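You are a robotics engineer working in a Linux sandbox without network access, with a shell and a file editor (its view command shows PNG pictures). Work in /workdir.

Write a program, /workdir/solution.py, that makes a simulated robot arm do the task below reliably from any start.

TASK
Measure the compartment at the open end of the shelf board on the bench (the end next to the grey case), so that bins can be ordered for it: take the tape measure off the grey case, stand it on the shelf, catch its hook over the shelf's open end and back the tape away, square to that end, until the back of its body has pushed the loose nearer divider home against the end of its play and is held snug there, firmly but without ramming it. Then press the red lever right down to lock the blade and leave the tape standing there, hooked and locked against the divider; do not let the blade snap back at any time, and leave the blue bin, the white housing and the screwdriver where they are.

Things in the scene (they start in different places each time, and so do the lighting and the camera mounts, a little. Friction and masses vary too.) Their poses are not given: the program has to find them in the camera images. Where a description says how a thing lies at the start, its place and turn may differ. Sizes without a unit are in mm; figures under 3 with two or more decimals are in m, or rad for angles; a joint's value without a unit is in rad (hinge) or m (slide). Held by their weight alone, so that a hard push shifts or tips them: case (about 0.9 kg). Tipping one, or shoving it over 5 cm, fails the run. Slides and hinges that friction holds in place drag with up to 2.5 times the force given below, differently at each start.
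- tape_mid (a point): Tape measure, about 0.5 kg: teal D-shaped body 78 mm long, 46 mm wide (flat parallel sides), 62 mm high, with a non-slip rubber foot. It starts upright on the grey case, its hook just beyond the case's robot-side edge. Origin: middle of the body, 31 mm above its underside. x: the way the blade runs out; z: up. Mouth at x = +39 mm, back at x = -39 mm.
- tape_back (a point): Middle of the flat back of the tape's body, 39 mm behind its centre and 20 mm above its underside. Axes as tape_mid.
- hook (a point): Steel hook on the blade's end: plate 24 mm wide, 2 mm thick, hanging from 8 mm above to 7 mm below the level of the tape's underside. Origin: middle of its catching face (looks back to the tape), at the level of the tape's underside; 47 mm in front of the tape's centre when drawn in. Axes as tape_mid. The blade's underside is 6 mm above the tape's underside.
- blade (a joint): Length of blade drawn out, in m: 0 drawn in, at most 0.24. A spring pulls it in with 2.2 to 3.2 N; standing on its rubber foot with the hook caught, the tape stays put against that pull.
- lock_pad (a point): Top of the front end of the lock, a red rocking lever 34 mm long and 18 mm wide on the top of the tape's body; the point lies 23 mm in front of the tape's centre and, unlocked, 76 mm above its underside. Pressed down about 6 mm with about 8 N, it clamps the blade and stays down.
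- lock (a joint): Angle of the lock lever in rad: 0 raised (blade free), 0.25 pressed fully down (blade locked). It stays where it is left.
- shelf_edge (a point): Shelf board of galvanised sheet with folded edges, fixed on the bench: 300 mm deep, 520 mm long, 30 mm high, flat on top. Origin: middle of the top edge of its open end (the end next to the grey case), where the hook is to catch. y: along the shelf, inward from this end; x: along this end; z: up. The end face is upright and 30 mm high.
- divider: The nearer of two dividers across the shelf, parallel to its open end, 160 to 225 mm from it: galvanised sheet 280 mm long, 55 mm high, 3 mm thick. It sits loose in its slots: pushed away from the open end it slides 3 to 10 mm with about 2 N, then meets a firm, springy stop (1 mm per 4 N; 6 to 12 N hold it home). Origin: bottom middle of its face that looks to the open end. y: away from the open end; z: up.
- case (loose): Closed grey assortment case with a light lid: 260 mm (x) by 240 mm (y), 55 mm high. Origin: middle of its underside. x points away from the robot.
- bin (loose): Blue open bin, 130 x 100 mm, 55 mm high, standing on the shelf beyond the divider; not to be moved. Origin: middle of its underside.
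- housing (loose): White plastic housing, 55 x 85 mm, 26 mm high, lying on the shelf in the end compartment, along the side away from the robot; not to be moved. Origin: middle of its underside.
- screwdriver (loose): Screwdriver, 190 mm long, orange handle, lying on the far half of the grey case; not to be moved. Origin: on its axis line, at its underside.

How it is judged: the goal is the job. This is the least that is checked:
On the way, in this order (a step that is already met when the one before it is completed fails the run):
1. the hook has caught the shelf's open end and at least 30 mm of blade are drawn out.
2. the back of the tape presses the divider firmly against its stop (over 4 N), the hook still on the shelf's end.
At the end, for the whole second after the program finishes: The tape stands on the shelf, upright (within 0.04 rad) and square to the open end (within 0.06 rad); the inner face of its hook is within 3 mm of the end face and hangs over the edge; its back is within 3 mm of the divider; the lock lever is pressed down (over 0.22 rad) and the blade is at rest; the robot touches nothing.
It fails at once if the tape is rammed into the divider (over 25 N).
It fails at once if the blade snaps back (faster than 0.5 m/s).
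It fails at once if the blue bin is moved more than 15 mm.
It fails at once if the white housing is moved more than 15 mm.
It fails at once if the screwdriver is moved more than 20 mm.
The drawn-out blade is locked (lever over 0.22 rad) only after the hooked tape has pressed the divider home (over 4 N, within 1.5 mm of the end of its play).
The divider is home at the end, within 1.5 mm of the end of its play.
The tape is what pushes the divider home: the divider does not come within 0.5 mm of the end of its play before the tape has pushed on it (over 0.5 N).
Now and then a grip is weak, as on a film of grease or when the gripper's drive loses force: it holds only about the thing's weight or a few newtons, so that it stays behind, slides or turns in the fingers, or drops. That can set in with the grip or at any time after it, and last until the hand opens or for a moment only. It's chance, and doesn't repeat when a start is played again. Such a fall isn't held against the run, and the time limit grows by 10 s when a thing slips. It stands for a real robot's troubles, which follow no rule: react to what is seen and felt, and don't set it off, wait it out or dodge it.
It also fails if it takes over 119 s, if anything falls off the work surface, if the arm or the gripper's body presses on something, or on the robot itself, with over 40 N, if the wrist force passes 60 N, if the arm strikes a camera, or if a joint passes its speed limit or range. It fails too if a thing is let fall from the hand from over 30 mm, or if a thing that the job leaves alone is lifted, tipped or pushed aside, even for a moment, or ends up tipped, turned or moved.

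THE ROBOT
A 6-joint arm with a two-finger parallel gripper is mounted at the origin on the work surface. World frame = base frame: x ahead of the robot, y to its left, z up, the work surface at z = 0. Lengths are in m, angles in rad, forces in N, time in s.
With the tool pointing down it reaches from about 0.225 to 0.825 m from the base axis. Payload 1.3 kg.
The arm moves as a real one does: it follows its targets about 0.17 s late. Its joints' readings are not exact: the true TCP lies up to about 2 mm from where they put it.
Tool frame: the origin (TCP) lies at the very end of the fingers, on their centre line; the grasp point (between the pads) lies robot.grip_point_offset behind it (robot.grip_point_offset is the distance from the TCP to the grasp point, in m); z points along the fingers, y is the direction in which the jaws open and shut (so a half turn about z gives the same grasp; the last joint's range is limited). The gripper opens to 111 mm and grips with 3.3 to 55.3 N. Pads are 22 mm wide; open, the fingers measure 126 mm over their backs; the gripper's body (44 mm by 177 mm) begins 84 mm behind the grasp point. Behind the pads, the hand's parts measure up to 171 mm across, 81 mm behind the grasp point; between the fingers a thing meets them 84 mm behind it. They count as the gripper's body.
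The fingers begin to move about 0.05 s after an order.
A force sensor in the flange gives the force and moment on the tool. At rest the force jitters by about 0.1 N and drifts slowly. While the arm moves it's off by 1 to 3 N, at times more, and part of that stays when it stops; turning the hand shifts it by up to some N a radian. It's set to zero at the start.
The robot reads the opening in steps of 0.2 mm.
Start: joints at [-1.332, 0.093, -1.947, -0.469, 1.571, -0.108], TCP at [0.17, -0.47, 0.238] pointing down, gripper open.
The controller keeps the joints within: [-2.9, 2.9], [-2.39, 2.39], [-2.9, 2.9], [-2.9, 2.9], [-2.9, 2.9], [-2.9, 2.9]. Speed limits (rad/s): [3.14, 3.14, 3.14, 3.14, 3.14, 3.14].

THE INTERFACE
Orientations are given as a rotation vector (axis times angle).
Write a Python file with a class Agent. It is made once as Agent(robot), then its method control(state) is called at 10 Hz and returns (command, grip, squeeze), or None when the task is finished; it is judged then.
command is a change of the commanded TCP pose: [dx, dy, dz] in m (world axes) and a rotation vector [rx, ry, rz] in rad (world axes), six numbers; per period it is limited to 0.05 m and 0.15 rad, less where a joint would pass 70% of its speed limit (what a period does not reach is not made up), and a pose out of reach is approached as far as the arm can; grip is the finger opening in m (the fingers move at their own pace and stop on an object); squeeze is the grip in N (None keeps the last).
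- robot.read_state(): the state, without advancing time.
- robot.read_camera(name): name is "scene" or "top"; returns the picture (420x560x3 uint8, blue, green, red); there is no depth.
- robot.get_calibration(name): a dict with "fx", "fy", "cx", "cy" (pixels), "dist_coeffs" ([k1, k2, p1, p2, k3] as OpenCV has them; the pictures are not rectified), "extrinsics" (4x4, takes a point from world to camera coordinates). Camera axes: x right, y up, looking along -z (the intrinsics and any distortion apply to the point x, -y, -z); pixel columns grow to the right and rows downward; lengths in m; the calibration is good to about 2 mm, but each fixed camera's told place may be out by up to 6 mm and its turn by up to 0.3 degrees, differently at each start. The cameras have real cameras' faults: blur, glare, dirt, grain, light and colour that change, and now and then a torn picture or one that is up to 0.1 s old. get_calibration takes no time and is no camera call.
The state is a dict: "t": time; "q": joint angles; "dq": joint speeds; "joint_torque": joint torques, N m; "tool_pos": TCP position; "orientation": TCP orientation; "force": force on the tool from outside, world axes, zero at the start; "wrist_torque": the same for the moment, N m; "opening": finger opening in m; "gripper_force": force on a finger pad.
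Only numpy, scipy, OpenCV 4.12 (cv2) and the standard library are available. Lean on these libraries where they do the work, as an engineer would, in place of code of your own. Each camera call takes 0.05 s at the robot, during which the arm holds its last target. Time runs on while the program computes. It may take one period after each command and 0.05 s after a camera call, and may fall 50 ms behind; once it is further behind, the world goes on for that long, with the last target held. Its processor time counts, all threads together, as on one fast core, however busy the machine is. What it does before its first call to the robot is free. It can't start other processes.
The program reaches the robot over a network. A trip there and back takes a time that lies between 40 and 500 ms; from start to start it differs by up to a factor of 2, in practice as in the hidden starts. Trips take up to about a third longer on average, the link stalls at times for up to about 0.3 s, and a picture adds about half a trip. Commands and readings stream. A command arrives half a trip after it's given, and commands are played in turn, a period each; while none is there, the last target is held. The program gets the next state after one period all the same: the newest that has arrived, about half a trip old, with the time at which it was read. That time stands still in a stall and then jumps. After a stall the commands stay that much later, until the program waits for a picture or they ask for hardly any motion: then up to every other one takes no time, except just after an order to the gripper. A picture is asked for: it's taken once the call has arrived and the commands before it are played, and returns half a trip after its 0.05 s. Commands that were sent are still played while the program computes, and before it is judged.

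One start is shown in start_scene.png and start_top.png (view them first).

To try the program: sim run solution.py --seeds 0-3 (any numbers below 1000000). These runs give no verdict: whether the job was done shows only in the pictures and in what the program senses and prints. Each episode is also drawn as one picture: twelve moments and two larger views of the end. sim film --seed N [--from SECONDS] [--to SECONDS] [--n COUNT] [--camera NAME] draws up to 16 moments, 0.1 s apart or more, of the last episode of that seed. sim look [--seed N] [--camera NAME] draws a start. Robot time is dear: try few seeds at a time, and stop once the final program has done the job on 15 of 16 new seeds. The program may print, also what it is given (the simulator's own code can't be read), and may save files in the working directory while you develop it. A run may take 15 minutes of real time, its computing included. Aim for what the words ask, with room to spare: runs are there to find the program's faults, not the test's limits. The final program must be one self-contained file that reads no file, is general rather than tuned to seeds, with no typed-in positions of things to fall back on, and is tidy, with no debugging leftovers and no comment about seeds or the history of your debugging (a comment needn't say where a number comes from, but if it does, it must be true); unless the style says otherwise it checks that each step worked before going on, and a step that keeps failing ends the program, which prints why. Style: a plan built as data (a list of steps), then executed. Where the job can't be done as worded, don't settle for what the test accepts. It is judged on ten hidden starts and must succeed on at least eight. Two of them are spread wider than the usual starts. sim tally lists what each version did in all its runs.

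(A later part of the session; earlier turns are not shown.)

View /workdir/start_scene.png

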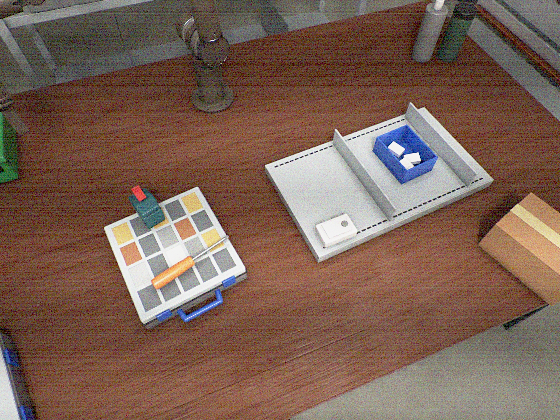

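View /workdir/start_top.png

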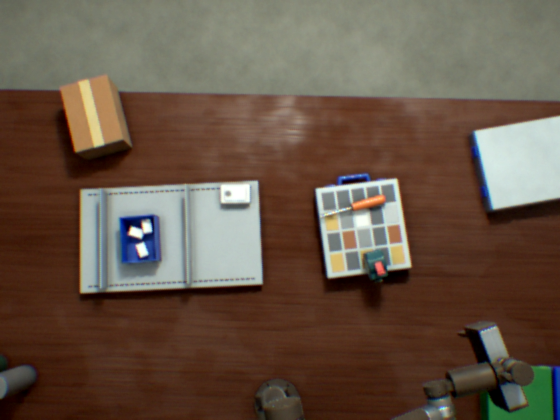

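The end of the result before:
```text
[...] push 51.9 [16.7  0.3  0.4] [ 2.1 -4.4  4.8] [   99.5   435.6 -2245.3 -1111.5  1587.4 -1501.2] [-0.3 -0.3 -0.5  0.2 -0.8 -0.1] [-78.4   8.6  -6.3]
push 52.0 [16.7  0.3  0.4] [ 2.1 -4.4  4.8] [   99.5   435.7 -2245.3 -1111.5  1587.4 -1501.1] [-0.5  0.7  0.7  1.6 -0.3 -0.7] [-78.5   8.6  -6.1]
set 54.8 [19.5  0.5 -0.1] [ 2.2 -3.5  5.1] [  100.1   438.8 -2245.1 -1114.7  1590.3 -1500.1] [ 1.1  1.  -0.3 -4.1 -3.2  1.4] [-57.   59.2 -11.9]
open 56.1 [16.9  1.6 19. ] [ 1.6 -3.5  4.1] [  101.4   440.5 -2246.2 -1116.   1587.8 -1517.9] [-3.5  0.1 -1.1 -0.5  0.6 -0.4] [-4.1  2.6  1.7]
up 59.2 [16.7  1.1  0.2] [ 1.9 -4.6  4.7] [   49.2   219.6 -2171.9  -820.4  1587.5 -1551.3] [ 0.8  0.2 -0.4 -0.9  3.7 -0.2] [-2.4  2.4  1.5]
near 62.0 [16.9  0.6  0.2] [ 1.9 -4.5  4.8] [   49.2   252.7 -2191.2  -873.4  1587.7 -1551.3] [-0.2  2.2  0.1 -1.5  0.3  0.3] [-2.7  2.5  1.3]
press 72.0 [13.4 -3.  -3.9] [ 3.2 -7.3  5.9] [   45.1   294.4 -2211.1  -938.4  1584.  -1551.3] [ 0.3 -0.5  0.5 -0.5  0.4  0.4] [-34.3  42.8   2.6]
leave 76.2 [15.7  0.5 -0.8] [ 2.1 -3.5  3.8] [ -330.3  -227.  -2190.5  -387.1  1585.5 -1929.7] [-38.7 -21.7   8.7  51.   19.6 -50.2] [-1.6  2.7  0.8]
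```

```bash
cd /workdir; cat > solution.py <<'E'
"""Measure the shelf's end compartment with the tape measure and leave the tape locked there.

The job is the list PLAN at the end of this file. Every step checks its own result; a step that
fails names a way back into the plan, and one that keeps failing ends the program.
"""
import copy
from collections import Counter, deque, namedtuple

import cv2
import numpy as np
from scipy.ndimage import gaussian_filter1d
from scipy.optimize import least_squares
from scipy.spatial.transform import Rotation
from scipy.special import expit

PERIOD = 0.1
UP = np.array([0.0, 0.0, 1.0])

# The things (m, N). The tape's frame has its origin in the middle of its underside.
SHELF_SIZE, SHELF_TOP = (0.300, 0.520), 0.030
CASE_SIZE, CASE_TOP = (0.260, 0.240), 0.055
DIVIDER_LENGTH, DIVIDER_HEIGHT, DIVIDER_THICKNESS = 0.280, 0.055, 0.003
DIVIDER_RANGE, DIVIDER_PLAY, DIVIDER_STIFFNESS = (0.150, 0.235), 0.010, 4000.0
TAPE_WIDTH, TAPE_BACK, TAPE_HOOK, BLADE_HEIGHT = 0.046, 0.039, 0.047, 0.006
LEVER_MIDDLE = np.array([0.0095, 0.0, 0.071])
LEVER_PAD, LEVER_TRAVEL = np.array([0.023, 0.0, 0.076]), 0.006
TAPE_BODY = 1e-3 * np.array([(x, y, z) for y in (-21, 21) for x, z in
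                             ((39, 0), (39, 38), (8, 62), (-22, 62), (-39, 45), (-39, 0))])
TAPE_LEVER = 1e-3 * np.array([(x, y, z) for y in (-9, 9) for x, z in
                              ((27, 74.5), (27, 71.5), (-6.5, 67.5), (-6.5, 64.5))])

# How the job is done (m, rad, N).
OPEN, FIRM, LIGHT, LOOSE = 0.080, 45.0, 8.0, 3.3
GRASP_HEIGHT = 0.015        # fingertips above the tape's underside: low, near the blade's pull
LIFT = 0.030                # carrying height above the case
LANE = 0.025                # the tape runs this far to the robot's side of the shelf's middle
STAND_INSET = 0.028         # tape's middle inside the open end, which leaves the hook overhanging
HOVER = 0.002               # the rubber foot is kept just clear of the shelf while backing away
NOSE_DOWN = 0.010           # keeps the hook well down on the end face as the blade gets long
DIVIDER_GAP = 0.008         # the quick part of the stroke ends this far from the divider
HOME_FORCE = 9.0


class StepFailed(Exception):
    """A step's check failed. `recovery` overrides the step's usual way back into the plan."""

    def __init__(self, reason, recovery=None):
        super().__init__(reason)
        self.recovery = recovery


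def require(condition, reason, recovery=None):
    if not condition:
        raise StepFailed(reason, recovery)


def wrap(angle, period=2 * np.pi):
    return (angle + period / 2) % period - period / 2


def rot_z(angle):
    c, s = np.cos(angle), np.sin(angle)
    return np.array([[c, -s, 0], [s, c, 0], [0, 0, 1]])


def azimuth(point):
    return np.arctan2(point[1], point[0])


def box(xs, ys, zs):
    return np.array([(x, y, z) for x in xs for y in ys for z in zs])


class Pose(namedtuple("Pose", "pos yaw")):
    """An upright frame."""

    def to_world(self, points):
        return np.asarray(points) @ rot_z(self.yaw).T + self.pos

    def to_local(self, points):
        return (np.asarray(points) - self.pos) @ rot_z(self.yaw)

    def axis(self, index):
        return rot_z(self.yaw)[:, index]


# ---------------------------------------------------------------------------------- seeing

class Camera:
    """Pinhole model, for pictures that have been undistorted."""

    def __init__(self, calibration):
        c = calibration
        self.matrix = np.array([[c["fx"], 0, c["cx"]], [0, c["fy"], c["cy"]], [0, 0, 1.0]])
        self.distortion = np.asarray(c["dist_coeffs"], float)
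        extrinsics = np.asarray(c["extrinsics"], float)
        self.rotation = np.diag([1.0, -1.0, -1.0]) @ extrinsics[:3, :3]
        self.centre = -extrinsics[:3, :3].T @ extrinsics[:3, 3]

    def corrected(self, shift, turn):
        camera = copy.copy(self)
        camera.centre = self.centre + shift
        camera.rotation = cv2.Rodrigues(turn)[0] @ self.rotation
        return camera

    def project(self, points):
        p = (points - self.centre) @ self.rotation.T @ self.matrix.T
        return p[..., :2] / p[..., 2:]

    def on_plane(self, pixels, z):
        rays = np.insert(pixels, 2, 1.0, axis=-1) @ np.linalg.inv(self.matrix).T @ self.rotation
        return self.centre + rays * (z - self.centre[2]) / rays[..., 2:]

    def sample(self, picture, points):
        """The picture's values at a 2-D array of world points."""
        return cv2.remap(picture, self.project(points).astype(np.float32), None,
                         cv2.INTER_LINEAR, borderMode=cv2.BORDER_REPLICATE)

    def cover(self, corners, pixels, softness=0.55):
        """How far (0 to 1) each pixel is covered by the convex solid with these corners."""
        outline = self.project(corners)
        outline = outline[cv2.convexHull(outline.astype(np.float32), returnPoints=False)[:, 0]]
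        edges = np.roll(outline, -1, axis=0) - outline
        normals = edges[:, ::-1] * [1, -1] / np.linalg.norm(edges, axis=1, keepdims=True)
        return expit(((normals * outline).sum(1)[:, None] - normals @ pixels.T).min(0) / softness)


View = namedtuple("View", "camera picture")


def peak(xs, ys):
    """Place of the maximum, interpolated between the samples."""
    i = int(np.clip(np.argmax(ys), 1, len(ys) - 2))
    a, b, c = ys[i - 1:i + 2]
    return xs[i] + (xs[1] - xs[0]) * np.clip(0.5 * (a - c) / min(a - 2 * b + c, -1e-9), -1, 1)


def find_rectangle(views, size, z, around, reach):
    """Pose (up to a half turn) and edge contrast of a light rectangle on the brown bench."""
    step = 0.005
    half = round((reach + np.hypot(*size) / 2) / step)
    axis = np.arange(-half, half + 1) * step
    offsets = np.stack(np.broadcast_arrays(axis[:, None], axis[None, :], 0.0), -1)
    middle = np.array([around[0], around[1], z])
    plan = sum(camera.sample(np.log(cv2.GaussianBlur(picture[..., 0], (0, 0), 1) + 15), middle + offsets)
               for camera, picture in views)
    within_reach = np.linalg.norm(offsets, axis=-1) <= reach
    a, b = (round(side / 2 / step) for side in size)
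    best, contrast = None, -np.inf
    for yaw in np.arange(-np.pi / 2, np.pi / 2, 0.035):
        turn = cv2.getRotationMatrix2D((half, half), -np.degrees(yaw), 1)
        turned = cv2.warpAffine(plan, turn, plan.shape, borderMode=cv2.BORDER_REPLICATE)
        gx, gy = (np.clip(np.roll(turned, -2, k) - np.roll(turned, 2, k), -1, 1) for k in (0, 1))
        gx, gy = cv2.blur(gx, (2 * b + 1, 3)), cv2.blur(gy, (3, 2 * a + 1))
        sides = np.array([np.roll(gx, a, 0), -np.roll(gx, -a, 0), np.roll(gy, b, 1), -np.roll(gy, -b, 1)])
        score = (sides.mean(0) + sides.min(0)) / 2 * within_reach
        cell = np.unravel_index(score.argmax(), score.shape)
        if score[cell] > contrast:
            best, contrast = Pose(middle + rot_z(yaw) @ offsets[cell], yaw), score[cell]
    return best, contrast


def shelf_outline(view, board):
    """Pixels on the board's outline, their sides' normals, and how wide the side face looks there."""
    camera, blue = view.camera, np.ascontiguousarray(view.picture[..., 0])
    across, strip = np.arange(-0.025, 0.025, 0.001), np.linspace(-0.015, 0.015, 15)
    half = np.array([*SHELF_SIZE, 0]) / 2
    pixels, normals, faces = [], [], []
    for normal in np.array([(1, 0, 0), (-1, 0, 0), (0, 1, 0), (0, -1, 0)], float):
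        along = np.cross(UP, normal)
        for share in np.linspace(-0.75, 0.75, 6):
            point = half * (normal + share * along)
            patch = point + across[:, None, None] * normal + strip[None, :, None] * along
            fall = -gaussian_filter1d(camera.sample(blue, board.to_world(patch)).mean(1), 1.5, order=1)
            pixels.append(camera.project(board.to_world(point + peak(across, fall) * normal)))
            normals.append(normal)
            faces.append(max((board.to_local(camera.centre) - point) @ normal, 0) * SHELF_TOP / camera.centre[2])
    return np.array(pixels), np.array(normals), np.array(faces)


def adjust_cameras(views, board, lever_pixels, lever):
    """Refine the board's pose and correct the camera mounts so that both views agree."""
    outlines = [shelf_outline(view, board) for view in views]
    half = np.array([*SHELF_SIZE, 0]) / 2
    spread = np.array([0.003] * 3 + [0.002] * 3 + [0.002])     # place, turn, bloom of bright edges

    def unpack(x):
        errors = x[5:].reshape(len(views), -1)
        cameras = [view.camera.corrected(e[:3], e[3:6]) for view, e in zip(views, errors)]
        return Pose(board.pos + [x[0], x[1], 0], board.yaw + x[2]), cameras, errors

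    def residuals(x):
        pose, cameras, errors = unpack(x)
        parts = []
        for camera, error, (pixels, normals, faces), seen in zip(cameras, errors, outlines, lever_pixels):
            outside = (pose.to_local(camera.on_plane(pixels, SHELF_TOP)) * normals).sum(1) - np.abs(normals) @ half
            parts += [error / spread, (outside - error[6] - faces / 2) / (0.0015 + faces),
                      (camera.project(lever + [x[3], x[4], 0]) - seen) / 0.5]
        return np.concatenate(parts)

    fit = least_squares(residuals, np.zeros(5 + len(spread) * len(views)), loss="soft_l1", f_scale=2, x_scale=0.003)
    return unpack(fit.x)[:2]


def find_divider(view, shelf):
    """Distance from the open end to the divider's face, from the bright ridge of its top edge."""
    ys = np.arange(DIVIDER_RANGE[0] - 0.005, DIVIDER_RANGE[1] + 0.005, 0.0005)
    far_end = -np.sign(shelf.to_local(view.camera.centre)[0]) * DIVIDER_LENGTH / 2

    def profile(start, stop):
        xs = np.linspace(start, stop, 40) * far_end
        points = np.stack(np.broadcast_arrays(xs[None, :], ys[:, None], DIVIDER_HEIGHT), -1)
        return view.camera.sample(view.picture, shelf.to_world(points))[..., 0].mean(1)

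    # The far end of the edge stands out against the bench, whatever the shadows on the shelf do.
    ridge = -gaussian_filter1d(profile(1, -0.8) + profile(0.98, 0.85), 3, order=2)
    return peak(ys, ridge) - DIVIDER_THICKNESS / 2, ridge.max()


def colour_maps(picture):
    """How much each pixel looks like the red lever and like the teal body."""
    b, g, r = cv2.split(cv2.GaussianBlur(picture, (0, 0), 0.7))
    red = np.maximum(r - g - np.maximum(g - b, 0), 0)
    teal = np.maximum(np.minimum(g, b) - r - 0.5 * np.abs(g - b), 0) / (np.maximum(g, b) + 20)
    return red, teal


def find_lever(views):
    """The red patch on teal in each view, and the point where their rays meet."""
    pixels, projections = [], []
    for camera, picture in views:
        red, teal = colour_maps(picture)
        red = cv2.GaussianBlur(red, (0, 0), 0.7)
        score = cv2.GaussianBlur(red, (0, 0), 2) ** 2 * cv2.GaussianBlur(teal, (0, 0), 8)
        spot = np.unravel_index(score.argmax(), score.shape)
        _, labels, _, centres = cv2.connectedComponentsWithStats((red > 0.55 * red[spot]).astype(np.uint8))
        pixels.append(centres[labels[spot]])
        projections.append(camera.matrix @ camera.rotation @ np.c_[np.eye(3), -camera.centre])
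    point = cv2.triangulatePoints(*projections, *pixels)[:, 0]
    point = point[:3] / point[3]
    miss = max(np.linalg.norm(view.camera.project(point) - pixel) for view, pixel in zip(views, pixels))
    require(miss < 8, "the cameras do not agree on where the red lever is")
    return pixels, point


class TapeFit:
    """Fits the outlines of the tape's body and lever to the colours around a point."""

    def __init__(self, views, around, hidden_by=()):
        self.patches = []
        for camera, picture in views:
            radius = int(0.075 * camera.matrix[0, 0] / np.linalg.norm(around - camera.centre))
            corner = np.round(camera.project(around + 0.035 * UP)) - radius
            patch = cv2.getRectSubPix(picture, (2 * radius + 1,) * 2, tuple(corner + radius))
            pixels = corner + np.indices(patch.shape[:2])[::-1].reshape(2, -1).T
            visible = np.ones(len(pixels), bool)
            for solid in hidden_by:
                visible &= camera.cover(solid, pixels) < 0.1
            red, teal = (values.ravel()[visible] for values in colour_maps(patch))
            self.patches.append((camera, pixels[visible], self.stretch(red, 15, 50, 0.2),
                                 self.stretch(teal, 120, 0.12, 0.1)))

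    @staticmethod
    def stretch(values, count, least_span, floor):
        low = np.median(values)
        span = max(np.partition(values, -count)[-count] - low, least_span)
        return np.clip(((values - low) / span - floor) / 0.6, 0, 1)

    def compare(self, pose):
        """The model's cover and the picture's colours, pixel by pixel."""
        model, seen = [], []
        for camera, pixels, red, teal in self.patches:
            lever = camera.cover(pose.to_world(TAPE_LEVER), pixels)
            body = camera.cover(pose.to_world(TAPE_BODY), pixels) * (1 - lever)
            model += [lever, 0.4 * body]
            seen += [red, 0.4 * teal]
        return np.concatenate(model), np.concatenate(seen)

    def match(self, pose):
        model, seen = self.compare(pose)
        return 2 * model @ seen / max(model @ model + seen @ seen, 1e-9)

    def refine(self, guess, turn=True):
        """The best pose near the guess, at its height, and its match (0 to 1)."""
        def moved(x):
            return Pose(guess.pos + [x[0] * 1e-3, x[1] * 1e-3, 0], guess.yaw + (0.03 * x[2] if turn else 0))

        fit = least_squares(lambda x: np.subtract(*self.compare(moved(x))), np.zeros(2 + turn), ftol=1e-3, max_nfev=20)
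        return moved(fit.x), self.match(moved(fit.x))


def fit_standing_tape(views, lever_pixels, floor):
    lever = np.mean([view.camera.on_plane(pixel, floor + LEVER_MIDDLE[2])
                     for view, pixel in zip(views, lever_pixels)], axis=0)
    fit = TapeFit(views, lever - LEVER_MIDDLE[2] * UP)
    guesses = [Pose(lever - rot_z(yaw) @ LEVER_MIDDLE, yaw) for yaw in np.arange(0, 2 * np.pi, np.pi / 12)]
    return fit.refine(max(guesses, key=fit.match))


def hand_solids(hand, opening):
    """The gripper's body and fingers, a little enlarged, around the frame `hand` at the fingertips."""
    solids = [box((-0.025, 0.025), (-0.092, 0.092), (0.090, 0.200))]
    solids += [box((-0.014, 0.014), side * (opening / 2 + np.array([0, 0.012])), (-0.002, 0.090)) for side in (-1, 1)]
    return [hand.to_world(solid) for solid in solids]


# ---------------------------------------------------------------------------------- moving

class Arm:
    """Motions as generators of commands, and the readings that go with them.

    The hand's pose is kept as that of the tape it holds or is about to hold: `yaw` is the way the
    blade runs out, `pitch` turns it nose down.
    """
    FLANGE_TO_TCP = 0.185
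    SERVO_LAG = 0.35

    def __init__(self):
        self.states = deque(maxlen=4)
        self.grip, self.squeeze = OPEN, FIRM
        self.trip = 0.5
        self.pos = self.sent_pos = self.sent_rotation = None
        self.yaw = self.pitch = self.flip = 0.0

    def update(self, state):
        if not self.states or state["t"] > self.state["t"]:
            self.states.append(state)
        if self.pos is None:
            self.adopt_reading()
            self.pos, self.yaw = self.sent_pos, azimuth(self.sent_rotation.apply([1, 0, 0]))

    @property
    def state(self):
        return self.states[-1]

    def mean(self, key, count=3):
        return np.mean([state[key] for state in list(self.states)[-count:]], axis=0)

    @property
    def hand(self):
        return Pose(self.state["tool_pos"], self.yaw)

    def side_force(self, count=3):
        """Horizontal force near the fingertips, from the wrist's moment (steadier than its force)."""
        return np.cross(UP, self.mean("wrist_torque", count)) / self.FLANGE_TO_TCP

    def adopt_reading(self):
        """Take the pose read, at rest and free, as the one commanded: the next command removes the offset."""
        self.sent_pos = self.state["tool_pos"].copy()
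        self.sent_rotation = Rotation.from_rotvec(self.state["orientation"])

    def choose_flip(self, yaw, at):
        """With an empty hand, pick the half turn that keeps the last joint nearest its middle."""
        flip = azimuth(at) + wrap(yaw - azimuth(at), np.pi) - yaw
        self.yaw, self.flip = self.yaw + self.flip - flip, flip

    def command(self, pos, yaw=None, pitch=None):
        self.pos = pos
        self.yaw = self.yaw if yaw is None else yaw
        self.pitch = self.pitch if pitch is None else pitch
        rotation = Rotation.from_euler("ZYZ", [self.yaw, self.pitch, self.flip]) * Rotation.from_rotvec([np.pi, 0, 0])
        change = np.r_[pos - self.sent_pos, (rotation * self.sent_rotation.inv()).as_rotvec()]
        self.sent_pos, self.sent_rotation = pos, rotation
        return change

    def move(self, pos, speed, yaw=None, pitch=None, until=None):
        """A smooth straight move at this mean speed; it ends early when `until()` holds."""
        start = np.r_[self.pos, self.yaw, self.pitch]
        if yaw is not None:
            straight_wrist = azimuth(pos) - self.flip
            yaw = straight_wrist + wrap(yaw - straight_wrist)
        change = np.r_[pos, self.yaw if yaw is None else yaw, self.pitch if pitch is None else pitch] - start
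        count = int(np.ceil(max(np.linalg.norm(change[:3]) / speed, abs(change[3]) / 0.8, 0.3) / PERIOD))
        for share in 0.5 - 0.5 * np.cos(np.pi * np.arange(1, count + 1) / count):
            if until and until():
                return
            now = start + share * change
            yield self.command(now[:3], *now[3:])

    def creep(self, direction, distance, speed, until):
        """Move steadily until `until()` holds; tells whether it did within the distance."""
        for _ in range(int(max(distance, 0) / (speed * PERIOD))):
            if until():
                return True
            yield self.command(self.pos + direction * speed * PERIOD)
        yield from self.settle()
        return until()

    def wait(self, seconds):
        for _ in range(round(seconds / PERIOD)):
            yield self.command(self.pos)

    def settle(self):
        """Wait until the readings show the arm and fingers at rest after the last command."""
        arrival = self.state["t"] + self.trip + self.SERVO_LAG
        for _ in range(30):
            yield self.command(self.pos)
            older = self.states[max(len(self.states) - 3, 0)]
            if (self.state["t"] >= arrival and abs(self.state["opening"] - older["opening"]) < 0.0005
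                    and np.linalg.norm(self.state["tool_pos"] - older["tool_pos"]) < 0.0004):
                return

    def set_fingers(self, grip, squeeze):
        self.grip, self.squeeze = grip, squeeze
        yield from self.settle()


# ---------------------------------------------------------------------------------- the job

class Job:
    """The steps of the plan. Each is a generator of commands that raises StepFailed if it went wrong."""

    def __init__(self, robot, arm):
        self.robot, self.arm = robot, arm
        self.told_cameras = {name: Camera(robot.get_calibration(name)) for name in ("scene", "top")}
        self.cameras = dict(self.told_cameras)
        self.shelf = self.case = None   # the shelf's frame lies on its open end, y inward
        self.divider = None             # its distance from the open end before it is pushed
        self.lane = None                # the tape's track, as x in the shelf's frame
        self.tape = None                # where the tape was last seen or left standing
        self.hold = None                # the tape's origin in the hand's frame
        self.hooked = False             # the blade may be out, so the tape must not be lifted
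        self.unloaded = None            # side force with nothing pulling at the tape
        self.free_lift = None           # vertical force with the tape's weight in the hand
        self.blade_pull = None
        self.stand_height = None        # height of the fingertips when the held tape stands

    def note(self, *words):
        pass

    # ---- looking

    def look(self, name, count=1):
        """The median of some pictures, which also times the trip to the robot."""
        pictures, times = [], []
        for _ in range(count):
            pictures.append(self.robot.read_camera(name))
            self.arm.update(self.robot.read_state())
            times.append(self.arm.state["t"])
        if count > 2:
            self.arm.trip = float(np.clip((np.diff(times).mean() - 0.05) / 1.5, 0.1, 0.7))
        camera = self.cameras[name]
        picture = np.median(pictures, axis=0).astype(np.float32)
        return View(camera, cv2.undistort(picture, camera.matrix, camera.distortion))

    def look_near_hand(self, expected, tolerance, turn=False):
        """The tape's pose and the view, if the scene camera shows it about as expected, else None."""
        for _ in range(2):
            view = self.look("scene")
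            hidden_by = hand_solids(self.arm.hand, self.arm.state["opening"])
            pose, match = TapeFit([view], expected.pos, hidden_by).refine(expected, turn)
            self.note("near", expected.to_local(pose.pos) * 1e3, pose.yaw - expected.yaw, match)
            if match > 0.7 and np.linalg.norm(pose.pos - expected.pos) < tolerance:
                return pose, view
        raise StepFailed("the tape is not seen where it should be")

    @property
    def held_tape(self):
        return Pose(self.arm.hand.to_world(self.hold), self.arm.yaw)

    @property
    def square(self):
        """The tape's yaw when its blade runs straight out over the open end."""
        return self.shelf.yaw - np.pi / 2

    def inset(self, tape):
        return self.shelf.to_local(tape.pos)[1]

    def blade_seen(self, view, tape):
        """Whether a yellow strip lies between the open end and the tape."""
        ahead = np.linspace(TAPE_HOOK + 0.010, self.inset(tape) - 0.008, 20)
        across = np.arange(-0.030, 0.031, 0.002)
        points = np.stack(np.broadcast_arrays(ahead[None, :], across[:, None], BLADE_HEIGHT), -1)
        b, g, r = np.moveaxis(view.camera.sample(view.picture, tape.to_world(points)).mean(1), -1, 0)
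        yellow = (np.minimum(r, g) - b) / (g + 20)
        self.note("blade", yellow.max() - np.median(yellow), across[yellow.argmax()], np.median(yellow))
        return yellow.max() - np.median(yellow) > 0.1

    # ---- feeling

    def gripping(self):
        state = self.arm.state
        return abs(state["opening"] - TAPE_WIDTH) < 0.003 and state["gripper_force"] > FIRM / 2

    def resistance(self, count=3):
        """Force that holds the tape back from moving into the shelf."""
        return (self.unloaded - self.arm.side_force(count)) @ self.shelf.axis(1)

    def support(self, count=3):
        """Upward force on the held tape from what is under it."""
        return self.arm.mean("force", count)[2] - self.free_lift

    def hand_for(self, inset, height):
        """Fingertip position that puts the held tape's middle on its track, this far inside the end."""
        point = self.shelf.to_world([self.lane, inset, 0]) - rot_z(self.square) @ self.hold
        return np.array([point[0], point[1], height])

    # ---- steps of the plan

    def survey(self):
        yield from self.arm.wait(PERIOD)
        self.cameras = dict(self.told_cameras)
        views = [self.look(name, 3) for name in self.cameras]
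        lever_pixels, lever = find_lever(views)
        require(abs(lever[2] - CASE_TOP - LEVER_MIDDLE[2]) < 0.030, "the tape is not seen on the case")
        lever[2] = CASE_TOP + LEVER_MIDDLE[2]
        self.case, contrast = find_rectangle(views, CASE_SIZE, CASE_TOP, lever, 0.16)
        self.note("case", self.case, contrast)
        require(contrast > 0.3, "the case is not found")
        board, contrast = find_rectangle(views, SHELF_SIZE, SHELF_TOP, self.case.pos, 0.80)
        self.note("board", board, contrast)
        require(contrast > 0.3, "the shelf is not found")
        board, cameras = adjust_cameras(views, board, lever_pixels, lever)
        self.cameras = dict(zip(self.cameras, cameras))
        views = [View(camera, view.picture) for camera, view in zip(cameras, views)]

        inward = Pose(board.pos, board.yaw + (np.pi if board.to_local(self.case.pos)[1] > 0 else 0))
        self.shelf = Pose(inward.to_world([0, -SHELF_SIZE[1] / 2, 0]), inward.yaw)
        self.lane = LANE * np.sign(self.shelf.to_local(np.zeros(3))[0])
        self.divider, ridge = find_divider(views[0], self.shelf)
        self.note("divider", self.divider, ridge, self.shelf, self.arm.trip)
        require(ridge > 0.5, "the divider is not found")
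        self.tape, match = fit_standing_tape(views, lever_pixels, CASE_TOP)
        self.note("tape", self.tape, match)
        require(match > 0.7, "the tape's pose is unclear")

    def grasp(self):
        arm, tape = self.arm, self.tape
        yaw = self.square if self.hooked else tape.yaw
        arm.grip = OPEN
        arm.choose_flip(yaw, tape.pos)
        above = tape.pos + (LEVER_PAD[2] + 0.030) * UP
        yield from arm.move(above, 0.25, yaw, 0.0)
        yield from arm.settle()
        arm.adopt_reading()
        yield from arm.move(tape.pos + (GRASP_HEIGHT + 0.055) * UP, 0.08)
        empty = arm.mean("force")[2]
        yield from arm.move(tape.pos + GRASP_HEIGHT * UP, 0.05, until=lambda: arm.state["force"][2] - empty > 8)
        yield from arm.settle()
        require(arm.mean("force")[2] - empty < 6, "the fingers came down on something")
        self.unloaded, self.free_lift = arm.side_force(), arm.mean("force")[2] - 5.0
        self.stand_height = arm.state["tool_pos"][2]
        yield from arm.set_fingers(0.0, FIRM)
        self.hold = arm.hand.to_local(tape.pos)
        self.note("hold", self.hold * 1e3, arm.side_force() - self.unloaded)
        require(self.gripping(), "the fingers did not close firmly on the tape's sides")
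        self.hold[1] = 0.0

    def lift(self):
        arm = self.arm
        yield from arm.move(np.r_[arm.pos[:2], CASE_TOP + LIFT + GRASP_HEIGHT], 0.04)
        yield from arm.settle()
        self.note("lift", self.support())
        require(self.gripping() and self.support() < 3.0, "the tape did not come up with the hand")
        self.look_near_hand(self.held_tape, 0.008)

    def carry(self):
        """First along the case's edge, so that the hook cannot catch it should the tape sink."""
        arm = self.arm
        goal = self.hand_for(STAND_INSET, arm.pos[2])

        def lost():
            return not self.gripping()

        if self.tape.pos[2] == CASE_TOP:
            way = arm.hand.to_local(goal)
            sideways = np.sign(way[1]) * arm.hand.axis(1)
            clear = (self.case.pos - arm.pos) @ sideways + max(CASE_SIZE) / 2 + 0.025
            if way[0] < 0:
                yield from arm.move(arm.pos + min(clear, abs(way[1])) * sideways, 0.16, until=lost)
        yield from arm.move(goal, 0.16, until=lost)
        yield from arm.move(goal, 0.16, self.square, until=lost)
        yield from arm.settle()
        require(self.gripping(), "the tape slipped on the way to the shelf")
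        self.unloaded = arm.side_force()

    def stand(self):
        """Set the tape down in a light grip: that limits the force and lets its foot seat flat."""
        arm = self.arm
        self.tape = Pose(self.shelf.to_world([self.lane, STAND_INSET, 0]), self.square)
        yield from arm.move(self.hand_for(STAND_INSET, SHELF_TOP + GRASP_HEIGHT + 0.008), 0.05)
        arm.squeeze = LIGHT
        yield from arm.move(self.hand_for(STAND_INSET, SHELF_TOP + GRASP_HEIGHT + 0.001), 0.01)
        arm.squeeze = LOOSE
        yield from arm.move(self.hand_for(STAND_INSET, SHELF_TOP + GRASP_HEIGHT - 0.004), 0.006)
        yield from arm.settle()
        self.note("stand", self.support())
        require(self.support() > 2.5, "the tape does not stand on the shelf")
        yield from arm.set_fingers(0.0, FIRM)
        require(self.gripping(), "the grip on the standing tape is weak")
        self.stand_height = arm.state["tool_pos"][2]
        self.hold[2] = SHELF_TOP - self.stand_height
        seen, _ = self.look_near_hand(self.held_tape, 0.010)
        self.hold = arm.hand.to_local(seen.pos)
        self.note("hold", self.hold * 1e3, self.inset(seen))
        require(self.inset(seen) < TAPE_HOOK - 0.004, "the hook does not overhang the open end")

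    def hover(self):
        arm = self.arm
        self.hooked = True
        self.lane = self.shelf.to_local(self.held_tape.pos)[0]
        yield from arm.move(np.r_[arm.pos[:2], self.stand_height + HOVER], 0.003, self.square, NOSE_DOWN)
        yield from arm.settle()
        self.note("hover", self.support(), self.resistance(), arm.state["tool_pos"][2] - self.stand_height)
        require(self.gripping() and self.support() < 3.0, "the tape did not come up off its foot")

    def back_away(self, inset, speed):
        """Draw the tape back along its track and check that it came along and that the blade is out."""
        arm = self.arm

        def hindered():
            return not self.gripping() or self.resistance(2) > 6.0

        if inset > self.inset(self.held_tape):
            yield from arm.move(self.hand_for(inset, arm.pos[2]), speed, until=hindered)
            yield from arm.settle()
        self.note("back", self.support(), self.resistance(), arm.state["tool_pos"][2] - self.stand_height)
        require(not hindered(), "the tape dragged or slipped while backing away")
        seen, view = self.look_near_hand(self.held_tape, 0.005)
        self.hold = arm.hand.to_local(seen.pos)
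        if not self.blade_seen(view, seen) and self.resistance() < 1.5:
            self.hooked = False
            raise StepFailed("the hook did not catch the open end", "hook again")

    def catch_hook(self):
        yield from self.back_away(TAPE_HOOK + 0.050, 0.025)
        self.blade_pull = float(np.clip(self.resistance(), 2.2, 3.2))

    def draw_blade(self):
        yield from self.back_away(self.divider - TAPE_BACK - DIVIDER_GAP, 0.025)

    def push_divider(self):
        arm, inward = self.arm, self.shelf.axis(1)

        def push(count=2):
            return self.resistance(count) - self.blade_pull

        def room():
            return self.divider + DIVIDER_PLAY + 0.014 - TAPE_BACK - self.shelf.to_local(arm.pos + rot_z(arm.yaw) @ self.hold)[1]

        yield from arm.creep(inward, room(), 0.004, lambda: push() > 1.0 or not self.gripping())
        yield from arm.creep(inward, room(), 0.002, lambda: push() > 5.5 or not self.gripping())
        for _ in range(4):
            yield from arm.settle()
            self.note("push", push(3), self.inset(self.held_tape) + TAPE_BACK - self.divider, self.support())
            require(self.gripping() and room() > 0.0005, "the tape slipped before the divider was home")
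            if abs(push(3) - HOME_FORCE) < 1.5:
                return
            yield from arm.move(arm.pos + inward * (HOME_FORCE - push(3)) / DIVIDER_STIFFNESS, 0.003)
        raise StepFailed("the divider does not hold firm")

    def release(self):
        arm = self.arm
        yield from arm.move(np.r_[arm.pos[:2], self.stand_height + 0.0003], 0.003, pitch=0.0)
        yield from arm.settle()
        self.tape = Pose(np.r_[self.held_tape.pos[:2], SHELF_TOP], self.square)
        yield from arm.set_fingers(OPEN, LIGHT)
        yield from arm.move(np.r_[arm.pos[:2], SHELF_TOP + LEVER_PAD[2] + 0.020], 0.08)
        arm.grip, arm.squeeze = 0.0, FIRM
        yield from arm.settle()
        seen, view = self.look_near_hand(self.tape, 0.006, turn=True)
        require(self.blade_seen(view, seen), "the blade is no longer out")
        self.tape = Pose(seen.pos, self.square)

    def press_lever(self):
        arm = self.arm
        pad = self.tape.to_world(LEVER_PAD - [0, self.hold[1], 0])
        yield from arm.move(pad + 0.004 * UP, 0.03)
        yield from arm.settle()
        free = arm.mean("force")[2]

        def force():
            return arm.mean("force", 2)[2] - free

        yield from arm.creep(-UP, 0.018, 0.002, lambda: force() > 18)
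        yield from arm.settle()
        self.note("press", force(), arm.state["tool_pos"][2] - pad[2])
        self.look("scene")
        yield from arm.move(pad + 0.002 * UP, 0.008)
        yield from arm.move(pad + 0.030 * UP, 0.06)

    def step_back(self):
        """Take the hand up and aside, out of both cameras' view of the tape."""
        arm = self.arm
        yield from arm.move(np.r_[arm.pos[:2], max(arm.pos[2], 0.17)], 0.10)
        yield from arm.move(rot_z(azimuth(self.tape.pos) - 0.6) @ [0.36, 0, 0.22], 0.22)
        yield from arm.settle()

    def inspect(self):
        yield from self.step_back()
        views = [self.look(name, 3) for name in self.cameras]
        seen, match = TapeFit(views, self.tape.pos).refine(self.tape)
        self.note("final", self.tape.to_local(seen.pos) * 1e3, wrap(seen.yaw - self.square), match, self.inset(seen) + TAPE_BACK - self.divider, find_divider(views[0], self.shelf))
        require(self.blade_seen(views[0], seen), "the blade is no longer out")

    # ---- steps of the recoveries

    def let_go(self):
        """Bring the tape, if it is still between the fingers, down to where it stood, and open."""
        arm = self.arm
        yield from arm.settle()
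        if arm.state["opening"] > TAPE_WIDTH - 0.005 and arm.grip == 0.0:
            arm.squeeze = LIGHT
            yield from arm.settle()
            empty = self.free_lift + 5.0
            yield from arm.creep(-UP, arm.pos[2] - (self.stand_height if self.hooked else GRASP_HEIGHT), 0.015,
                                 lambda: arm.mean("force", 2)[2] > empty - 1.0)
        yield from arm.set_fingers(OPEN, LIGHT)

    def find_tape(self):
        yield from self.step_back()
        views = [self.look(name, 2) for name in self.cameras]
        lever_pixels, lever = find_lever(views)
        floor = min((0.0, SHELF_TOP, CASE_TOP), key=lambda z: abs(lever[2] - LEVER_MIDDLE[2] - z))
        self.tape, match = fit_standing_tape(views, lever_pixels, floor)
        self.note("refind", lever, self.tape, match)
        require(match > 0.7 and abs(lever[2] - LEVER_MIDDLE[2] - floor) < 0.012, "the tape is not standing upright")


Step = namedtuple("Step", "action recovery")
Recovery = namedtuple("Recovery", "steps resume_at")

PLAN = [
    Step(Job.survey, "survey again"),
    Step(Job.grasp, "pick again"),
    Step(Job.lift, "pick again"),
    Step(Job.carry, "pick again"),
    Step(Job.stand, "pick again"),
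    Step(Job.hover, "grip again"),
    Step(Job.catch_hook, "grip again"),
    Step(Job.draw_blade, "grip again"),
    Step(Job.push_divider, "grip again"),
    Step(Job.release, "grip again"),
    Step(Job.press_lever, "press again"),
    Step(Job.inspect, "inspect again"),
]
RECOVERIES = {
    "survey again": Recovery([], Job.survey),
    "pick again": Recovery([Job.let_go, Job.find_tape], Job.grasp),
    "grip again": Recovery([Job.let_go, Job.find_tape, Job.grasp], Job.hover),
    "hook again": Recovery([], Job.lift),
    "press again": Recovery([], Job.press_lever),
    "inspect again": Recovery([], Job.inspect),
}
MAX_FAILURES = 3


class Agent:
    def __init__(self, robot):
        self.arm = Arm()
        self.job = Job(robot, self.arm)
        self.commands = self.execute()
        self.current = None

    def execute(self):
        queue, failures = deque(PLAN), Counter()
        while queue:
            step = self.current = queue.popleft()
            try:
                yield from step.action(self.job)
            except StepFailed as failure:
                name, route = step.action.__name__, failure.recovery or step.recovery
                failures[name] += 1
                if failures[name] >= MAX_FAILURES:
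                    print(f"Stopped: {name} keeps failing: {failure}")
                    return
                print(f"{self.arm.state['t']:.1f} s, {name}: {failure}; {route}")
                recovery = RECOVERIES[route]
                resume = [planned.action for planned in PLAN].index(recovery.resume_at)
                queue = deque([Step(action, route) for action in recovery.steps] + PLAN[resume:])
        print("Done: the tape stands hooked and locked against the divider.")

    def control(self, state):
        self.arm.update(state)
        command = next(self.commands, None)
        return None if command is None else (command, self.arm.grip, self.arm.squeeze)
E
cat > devtail.py <<'E'

# ---------------- dev logging
import pickle, os
np.set_printoptions(precision=3, suppress=True, linewidth=200)
_Agent = Agent
class _R:
    def __init__(s, r, a): s.r, s.a = r, a
    def __getattr__(s, k): return getattr(s.r, k)
    def read_camera(s, n):
        im = s.r.read_camera(n); s.a.dump(('pic', s.a.tag(), n, im, s.r.read_state(), s.a.arm.yaw)); return im
class Agent(_Agent):
    def __init__(s, robot):
        cal = {n: robot.get_calibration(n) for n in ('scene', 'top')}
        s.name = 'log/%s_%04d.pkl' % (RUN, int(abs(cal['top']['extrinsics'][0, 3]) * 1e9) % 10000)
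        s.f = open(s.name, 'wb'); print(s.name); s.dump(('cal', cal)); s.last = None; s.t0 = 0
        super().__init__(_R(robot, s))
        s.job.note = lambda *w: print('  %.1f' % s.arm.state['t'], *[round(float(x), 4) if isinstance(x, (float, np.floating)) else x for x in w])
    def tag(s): return s.current.action.__name__
    def dump(s, o): pickle.dump(o, s.f); s.f.flush()
    def control(s, st):
        out = super().control(st)
        if s.tag() != s.last:
            s.last = s.tag(); s.t0 = st['t']; j = s.job
            if j.shelf: s.dump(('info', dict(cams={n: vars(c) for n, c in j.cameras.items()}, shelf=tuple(j.shelf), div=j.divider, tape=tuple(j.tape))))
        s.dump(('st', s.tag(), st, s.arm.pos, s.arm.yaw))
        if out is None: print('end t=%.1f' % st['t'])
        return out and inject(s, st, out)
def inject(s, st, out): return out
E
cat > go.sh <<'E'
#!/bin/bash
# usage: go.sh name seeds [extra.py]
(cat solution.py; echo "RUN='$1'"; cat devtail.py $3) > dev.py
sim run dev.py --seeds $2
E
chmod +x go.sh; ./go.sh a 3
```

```text
seed 3: ran (97.02 s, 0.5 s of it while the program computed)
  peaks (forces smoothed over 0.04 s; joint_speed as a share of its limit): {'wrist_N': 8.76, 'joint_speed': 0.47}
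  printed:
    log/a_3645.pkl
      3.7 case Pose(pos=array([ 0.531, -0.301,  0.055]), yaw=np.float64(-0.10079632679489992)) 0.9379
      3.7 board Pose(pos=array([0.491, 0.203, 0.03 ]), yaw=np.float64(0.039203673205099765)) 0.9592
      3.7 divider 0.1858 6.1183 Pose(pos=array([ 0.496, -0.056,  0.03 ]), yaw=np.float64(0.027009729239952648)) 0.3722
      3.7 tape Pose(pos=array([ 0.424, -0.308,  0.055]), yaw=np.float64(3.0761280838210063)) 0.9445
      10.6 hold [  1.307   2.136 -14.874] [-0.183  0.18   0.   ]
      12.4 lift -1.1069
      13.2 near [-0.36   1.051  0.   ] 0.0 0.9704
      21.1 stand 10.2957
      22.6 near [-2.241 -1.72   0.   ] 0.0 0.7684
      22.6 hold [ -0.931  -1.722 -12.359] 0.0293
      24.6 hover 7.7948 1.1949 0.0003
    24.6 s, hover: the tape did not come up off its foot; grip again
      34.7 refind [ 0.47  -0.036  0.098] Pose(pos=array([ 0.47 , -0.026,  0.03 ]), yaw=np.float64(4.727708804662621)) 0.9519
      43.3 hold [ -1.158  -0.556 -15.342] [ 1.935 -0.328  0.   ]
      45.0 hover 2.5188 1.0572 0.0002
      48.5 back 0.6734 3.4222 0.0031
      49.2 near [-5.686 -3.005  0.   ] 0.0 0.9172
      50.0 near [-4.801 -2.892  0.   ] 0.0 0.9296
    50.0 s, catch_hook: the tape is not seen where it should be; grip again
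      60.9 refind [0.467 0.029 0.098] Pose(pos=array([0.468, 0.039, 0.03 ]), yaw=np.float64(4.723056618534152)) 0.944
      69.6 hold [ -0.148  -0.53  -15.285] [ 1.101 -0.119  0.   ]
      71.6 hover -1.18 2.8011 0.0006
      72.5 back -1.6926 2.3061 0.0012
      73.2 near [-5.184 -1.92   0.   ] 0.0 0.873
      73.9 near [-6.123 -1.441  0.   ] 0.0 0.868
    73.9 s, catch_hook: the tape is not seen where it should be; grip again
      84.5 refind [0.468 0.029 0.098] Pose(pos=array([0.468, 0.04 , 0.03 ]), yaw=np.float64(4.732479157426727)) 0.945
      90.4 hold [ -1.4    -0.663 -15.319] [0.735 0.091 0.   ]
      93.2 hover -1.9912 2.1932 0.0013
      94.3 back -0.0796 2.743 0.0025
      94.9 near [-4.58  -2.701  0.   ] 0.0 0.8754
      95.5 near [-4.671 -2.29   0.   ] 0.0 0.8755
    Stopped: catch_hook keeps failing: the tape is not seen where it should be
    end t=94.3
seed 3 drawn, picture: /workdir/pics/film_25_3.png
1 run
```

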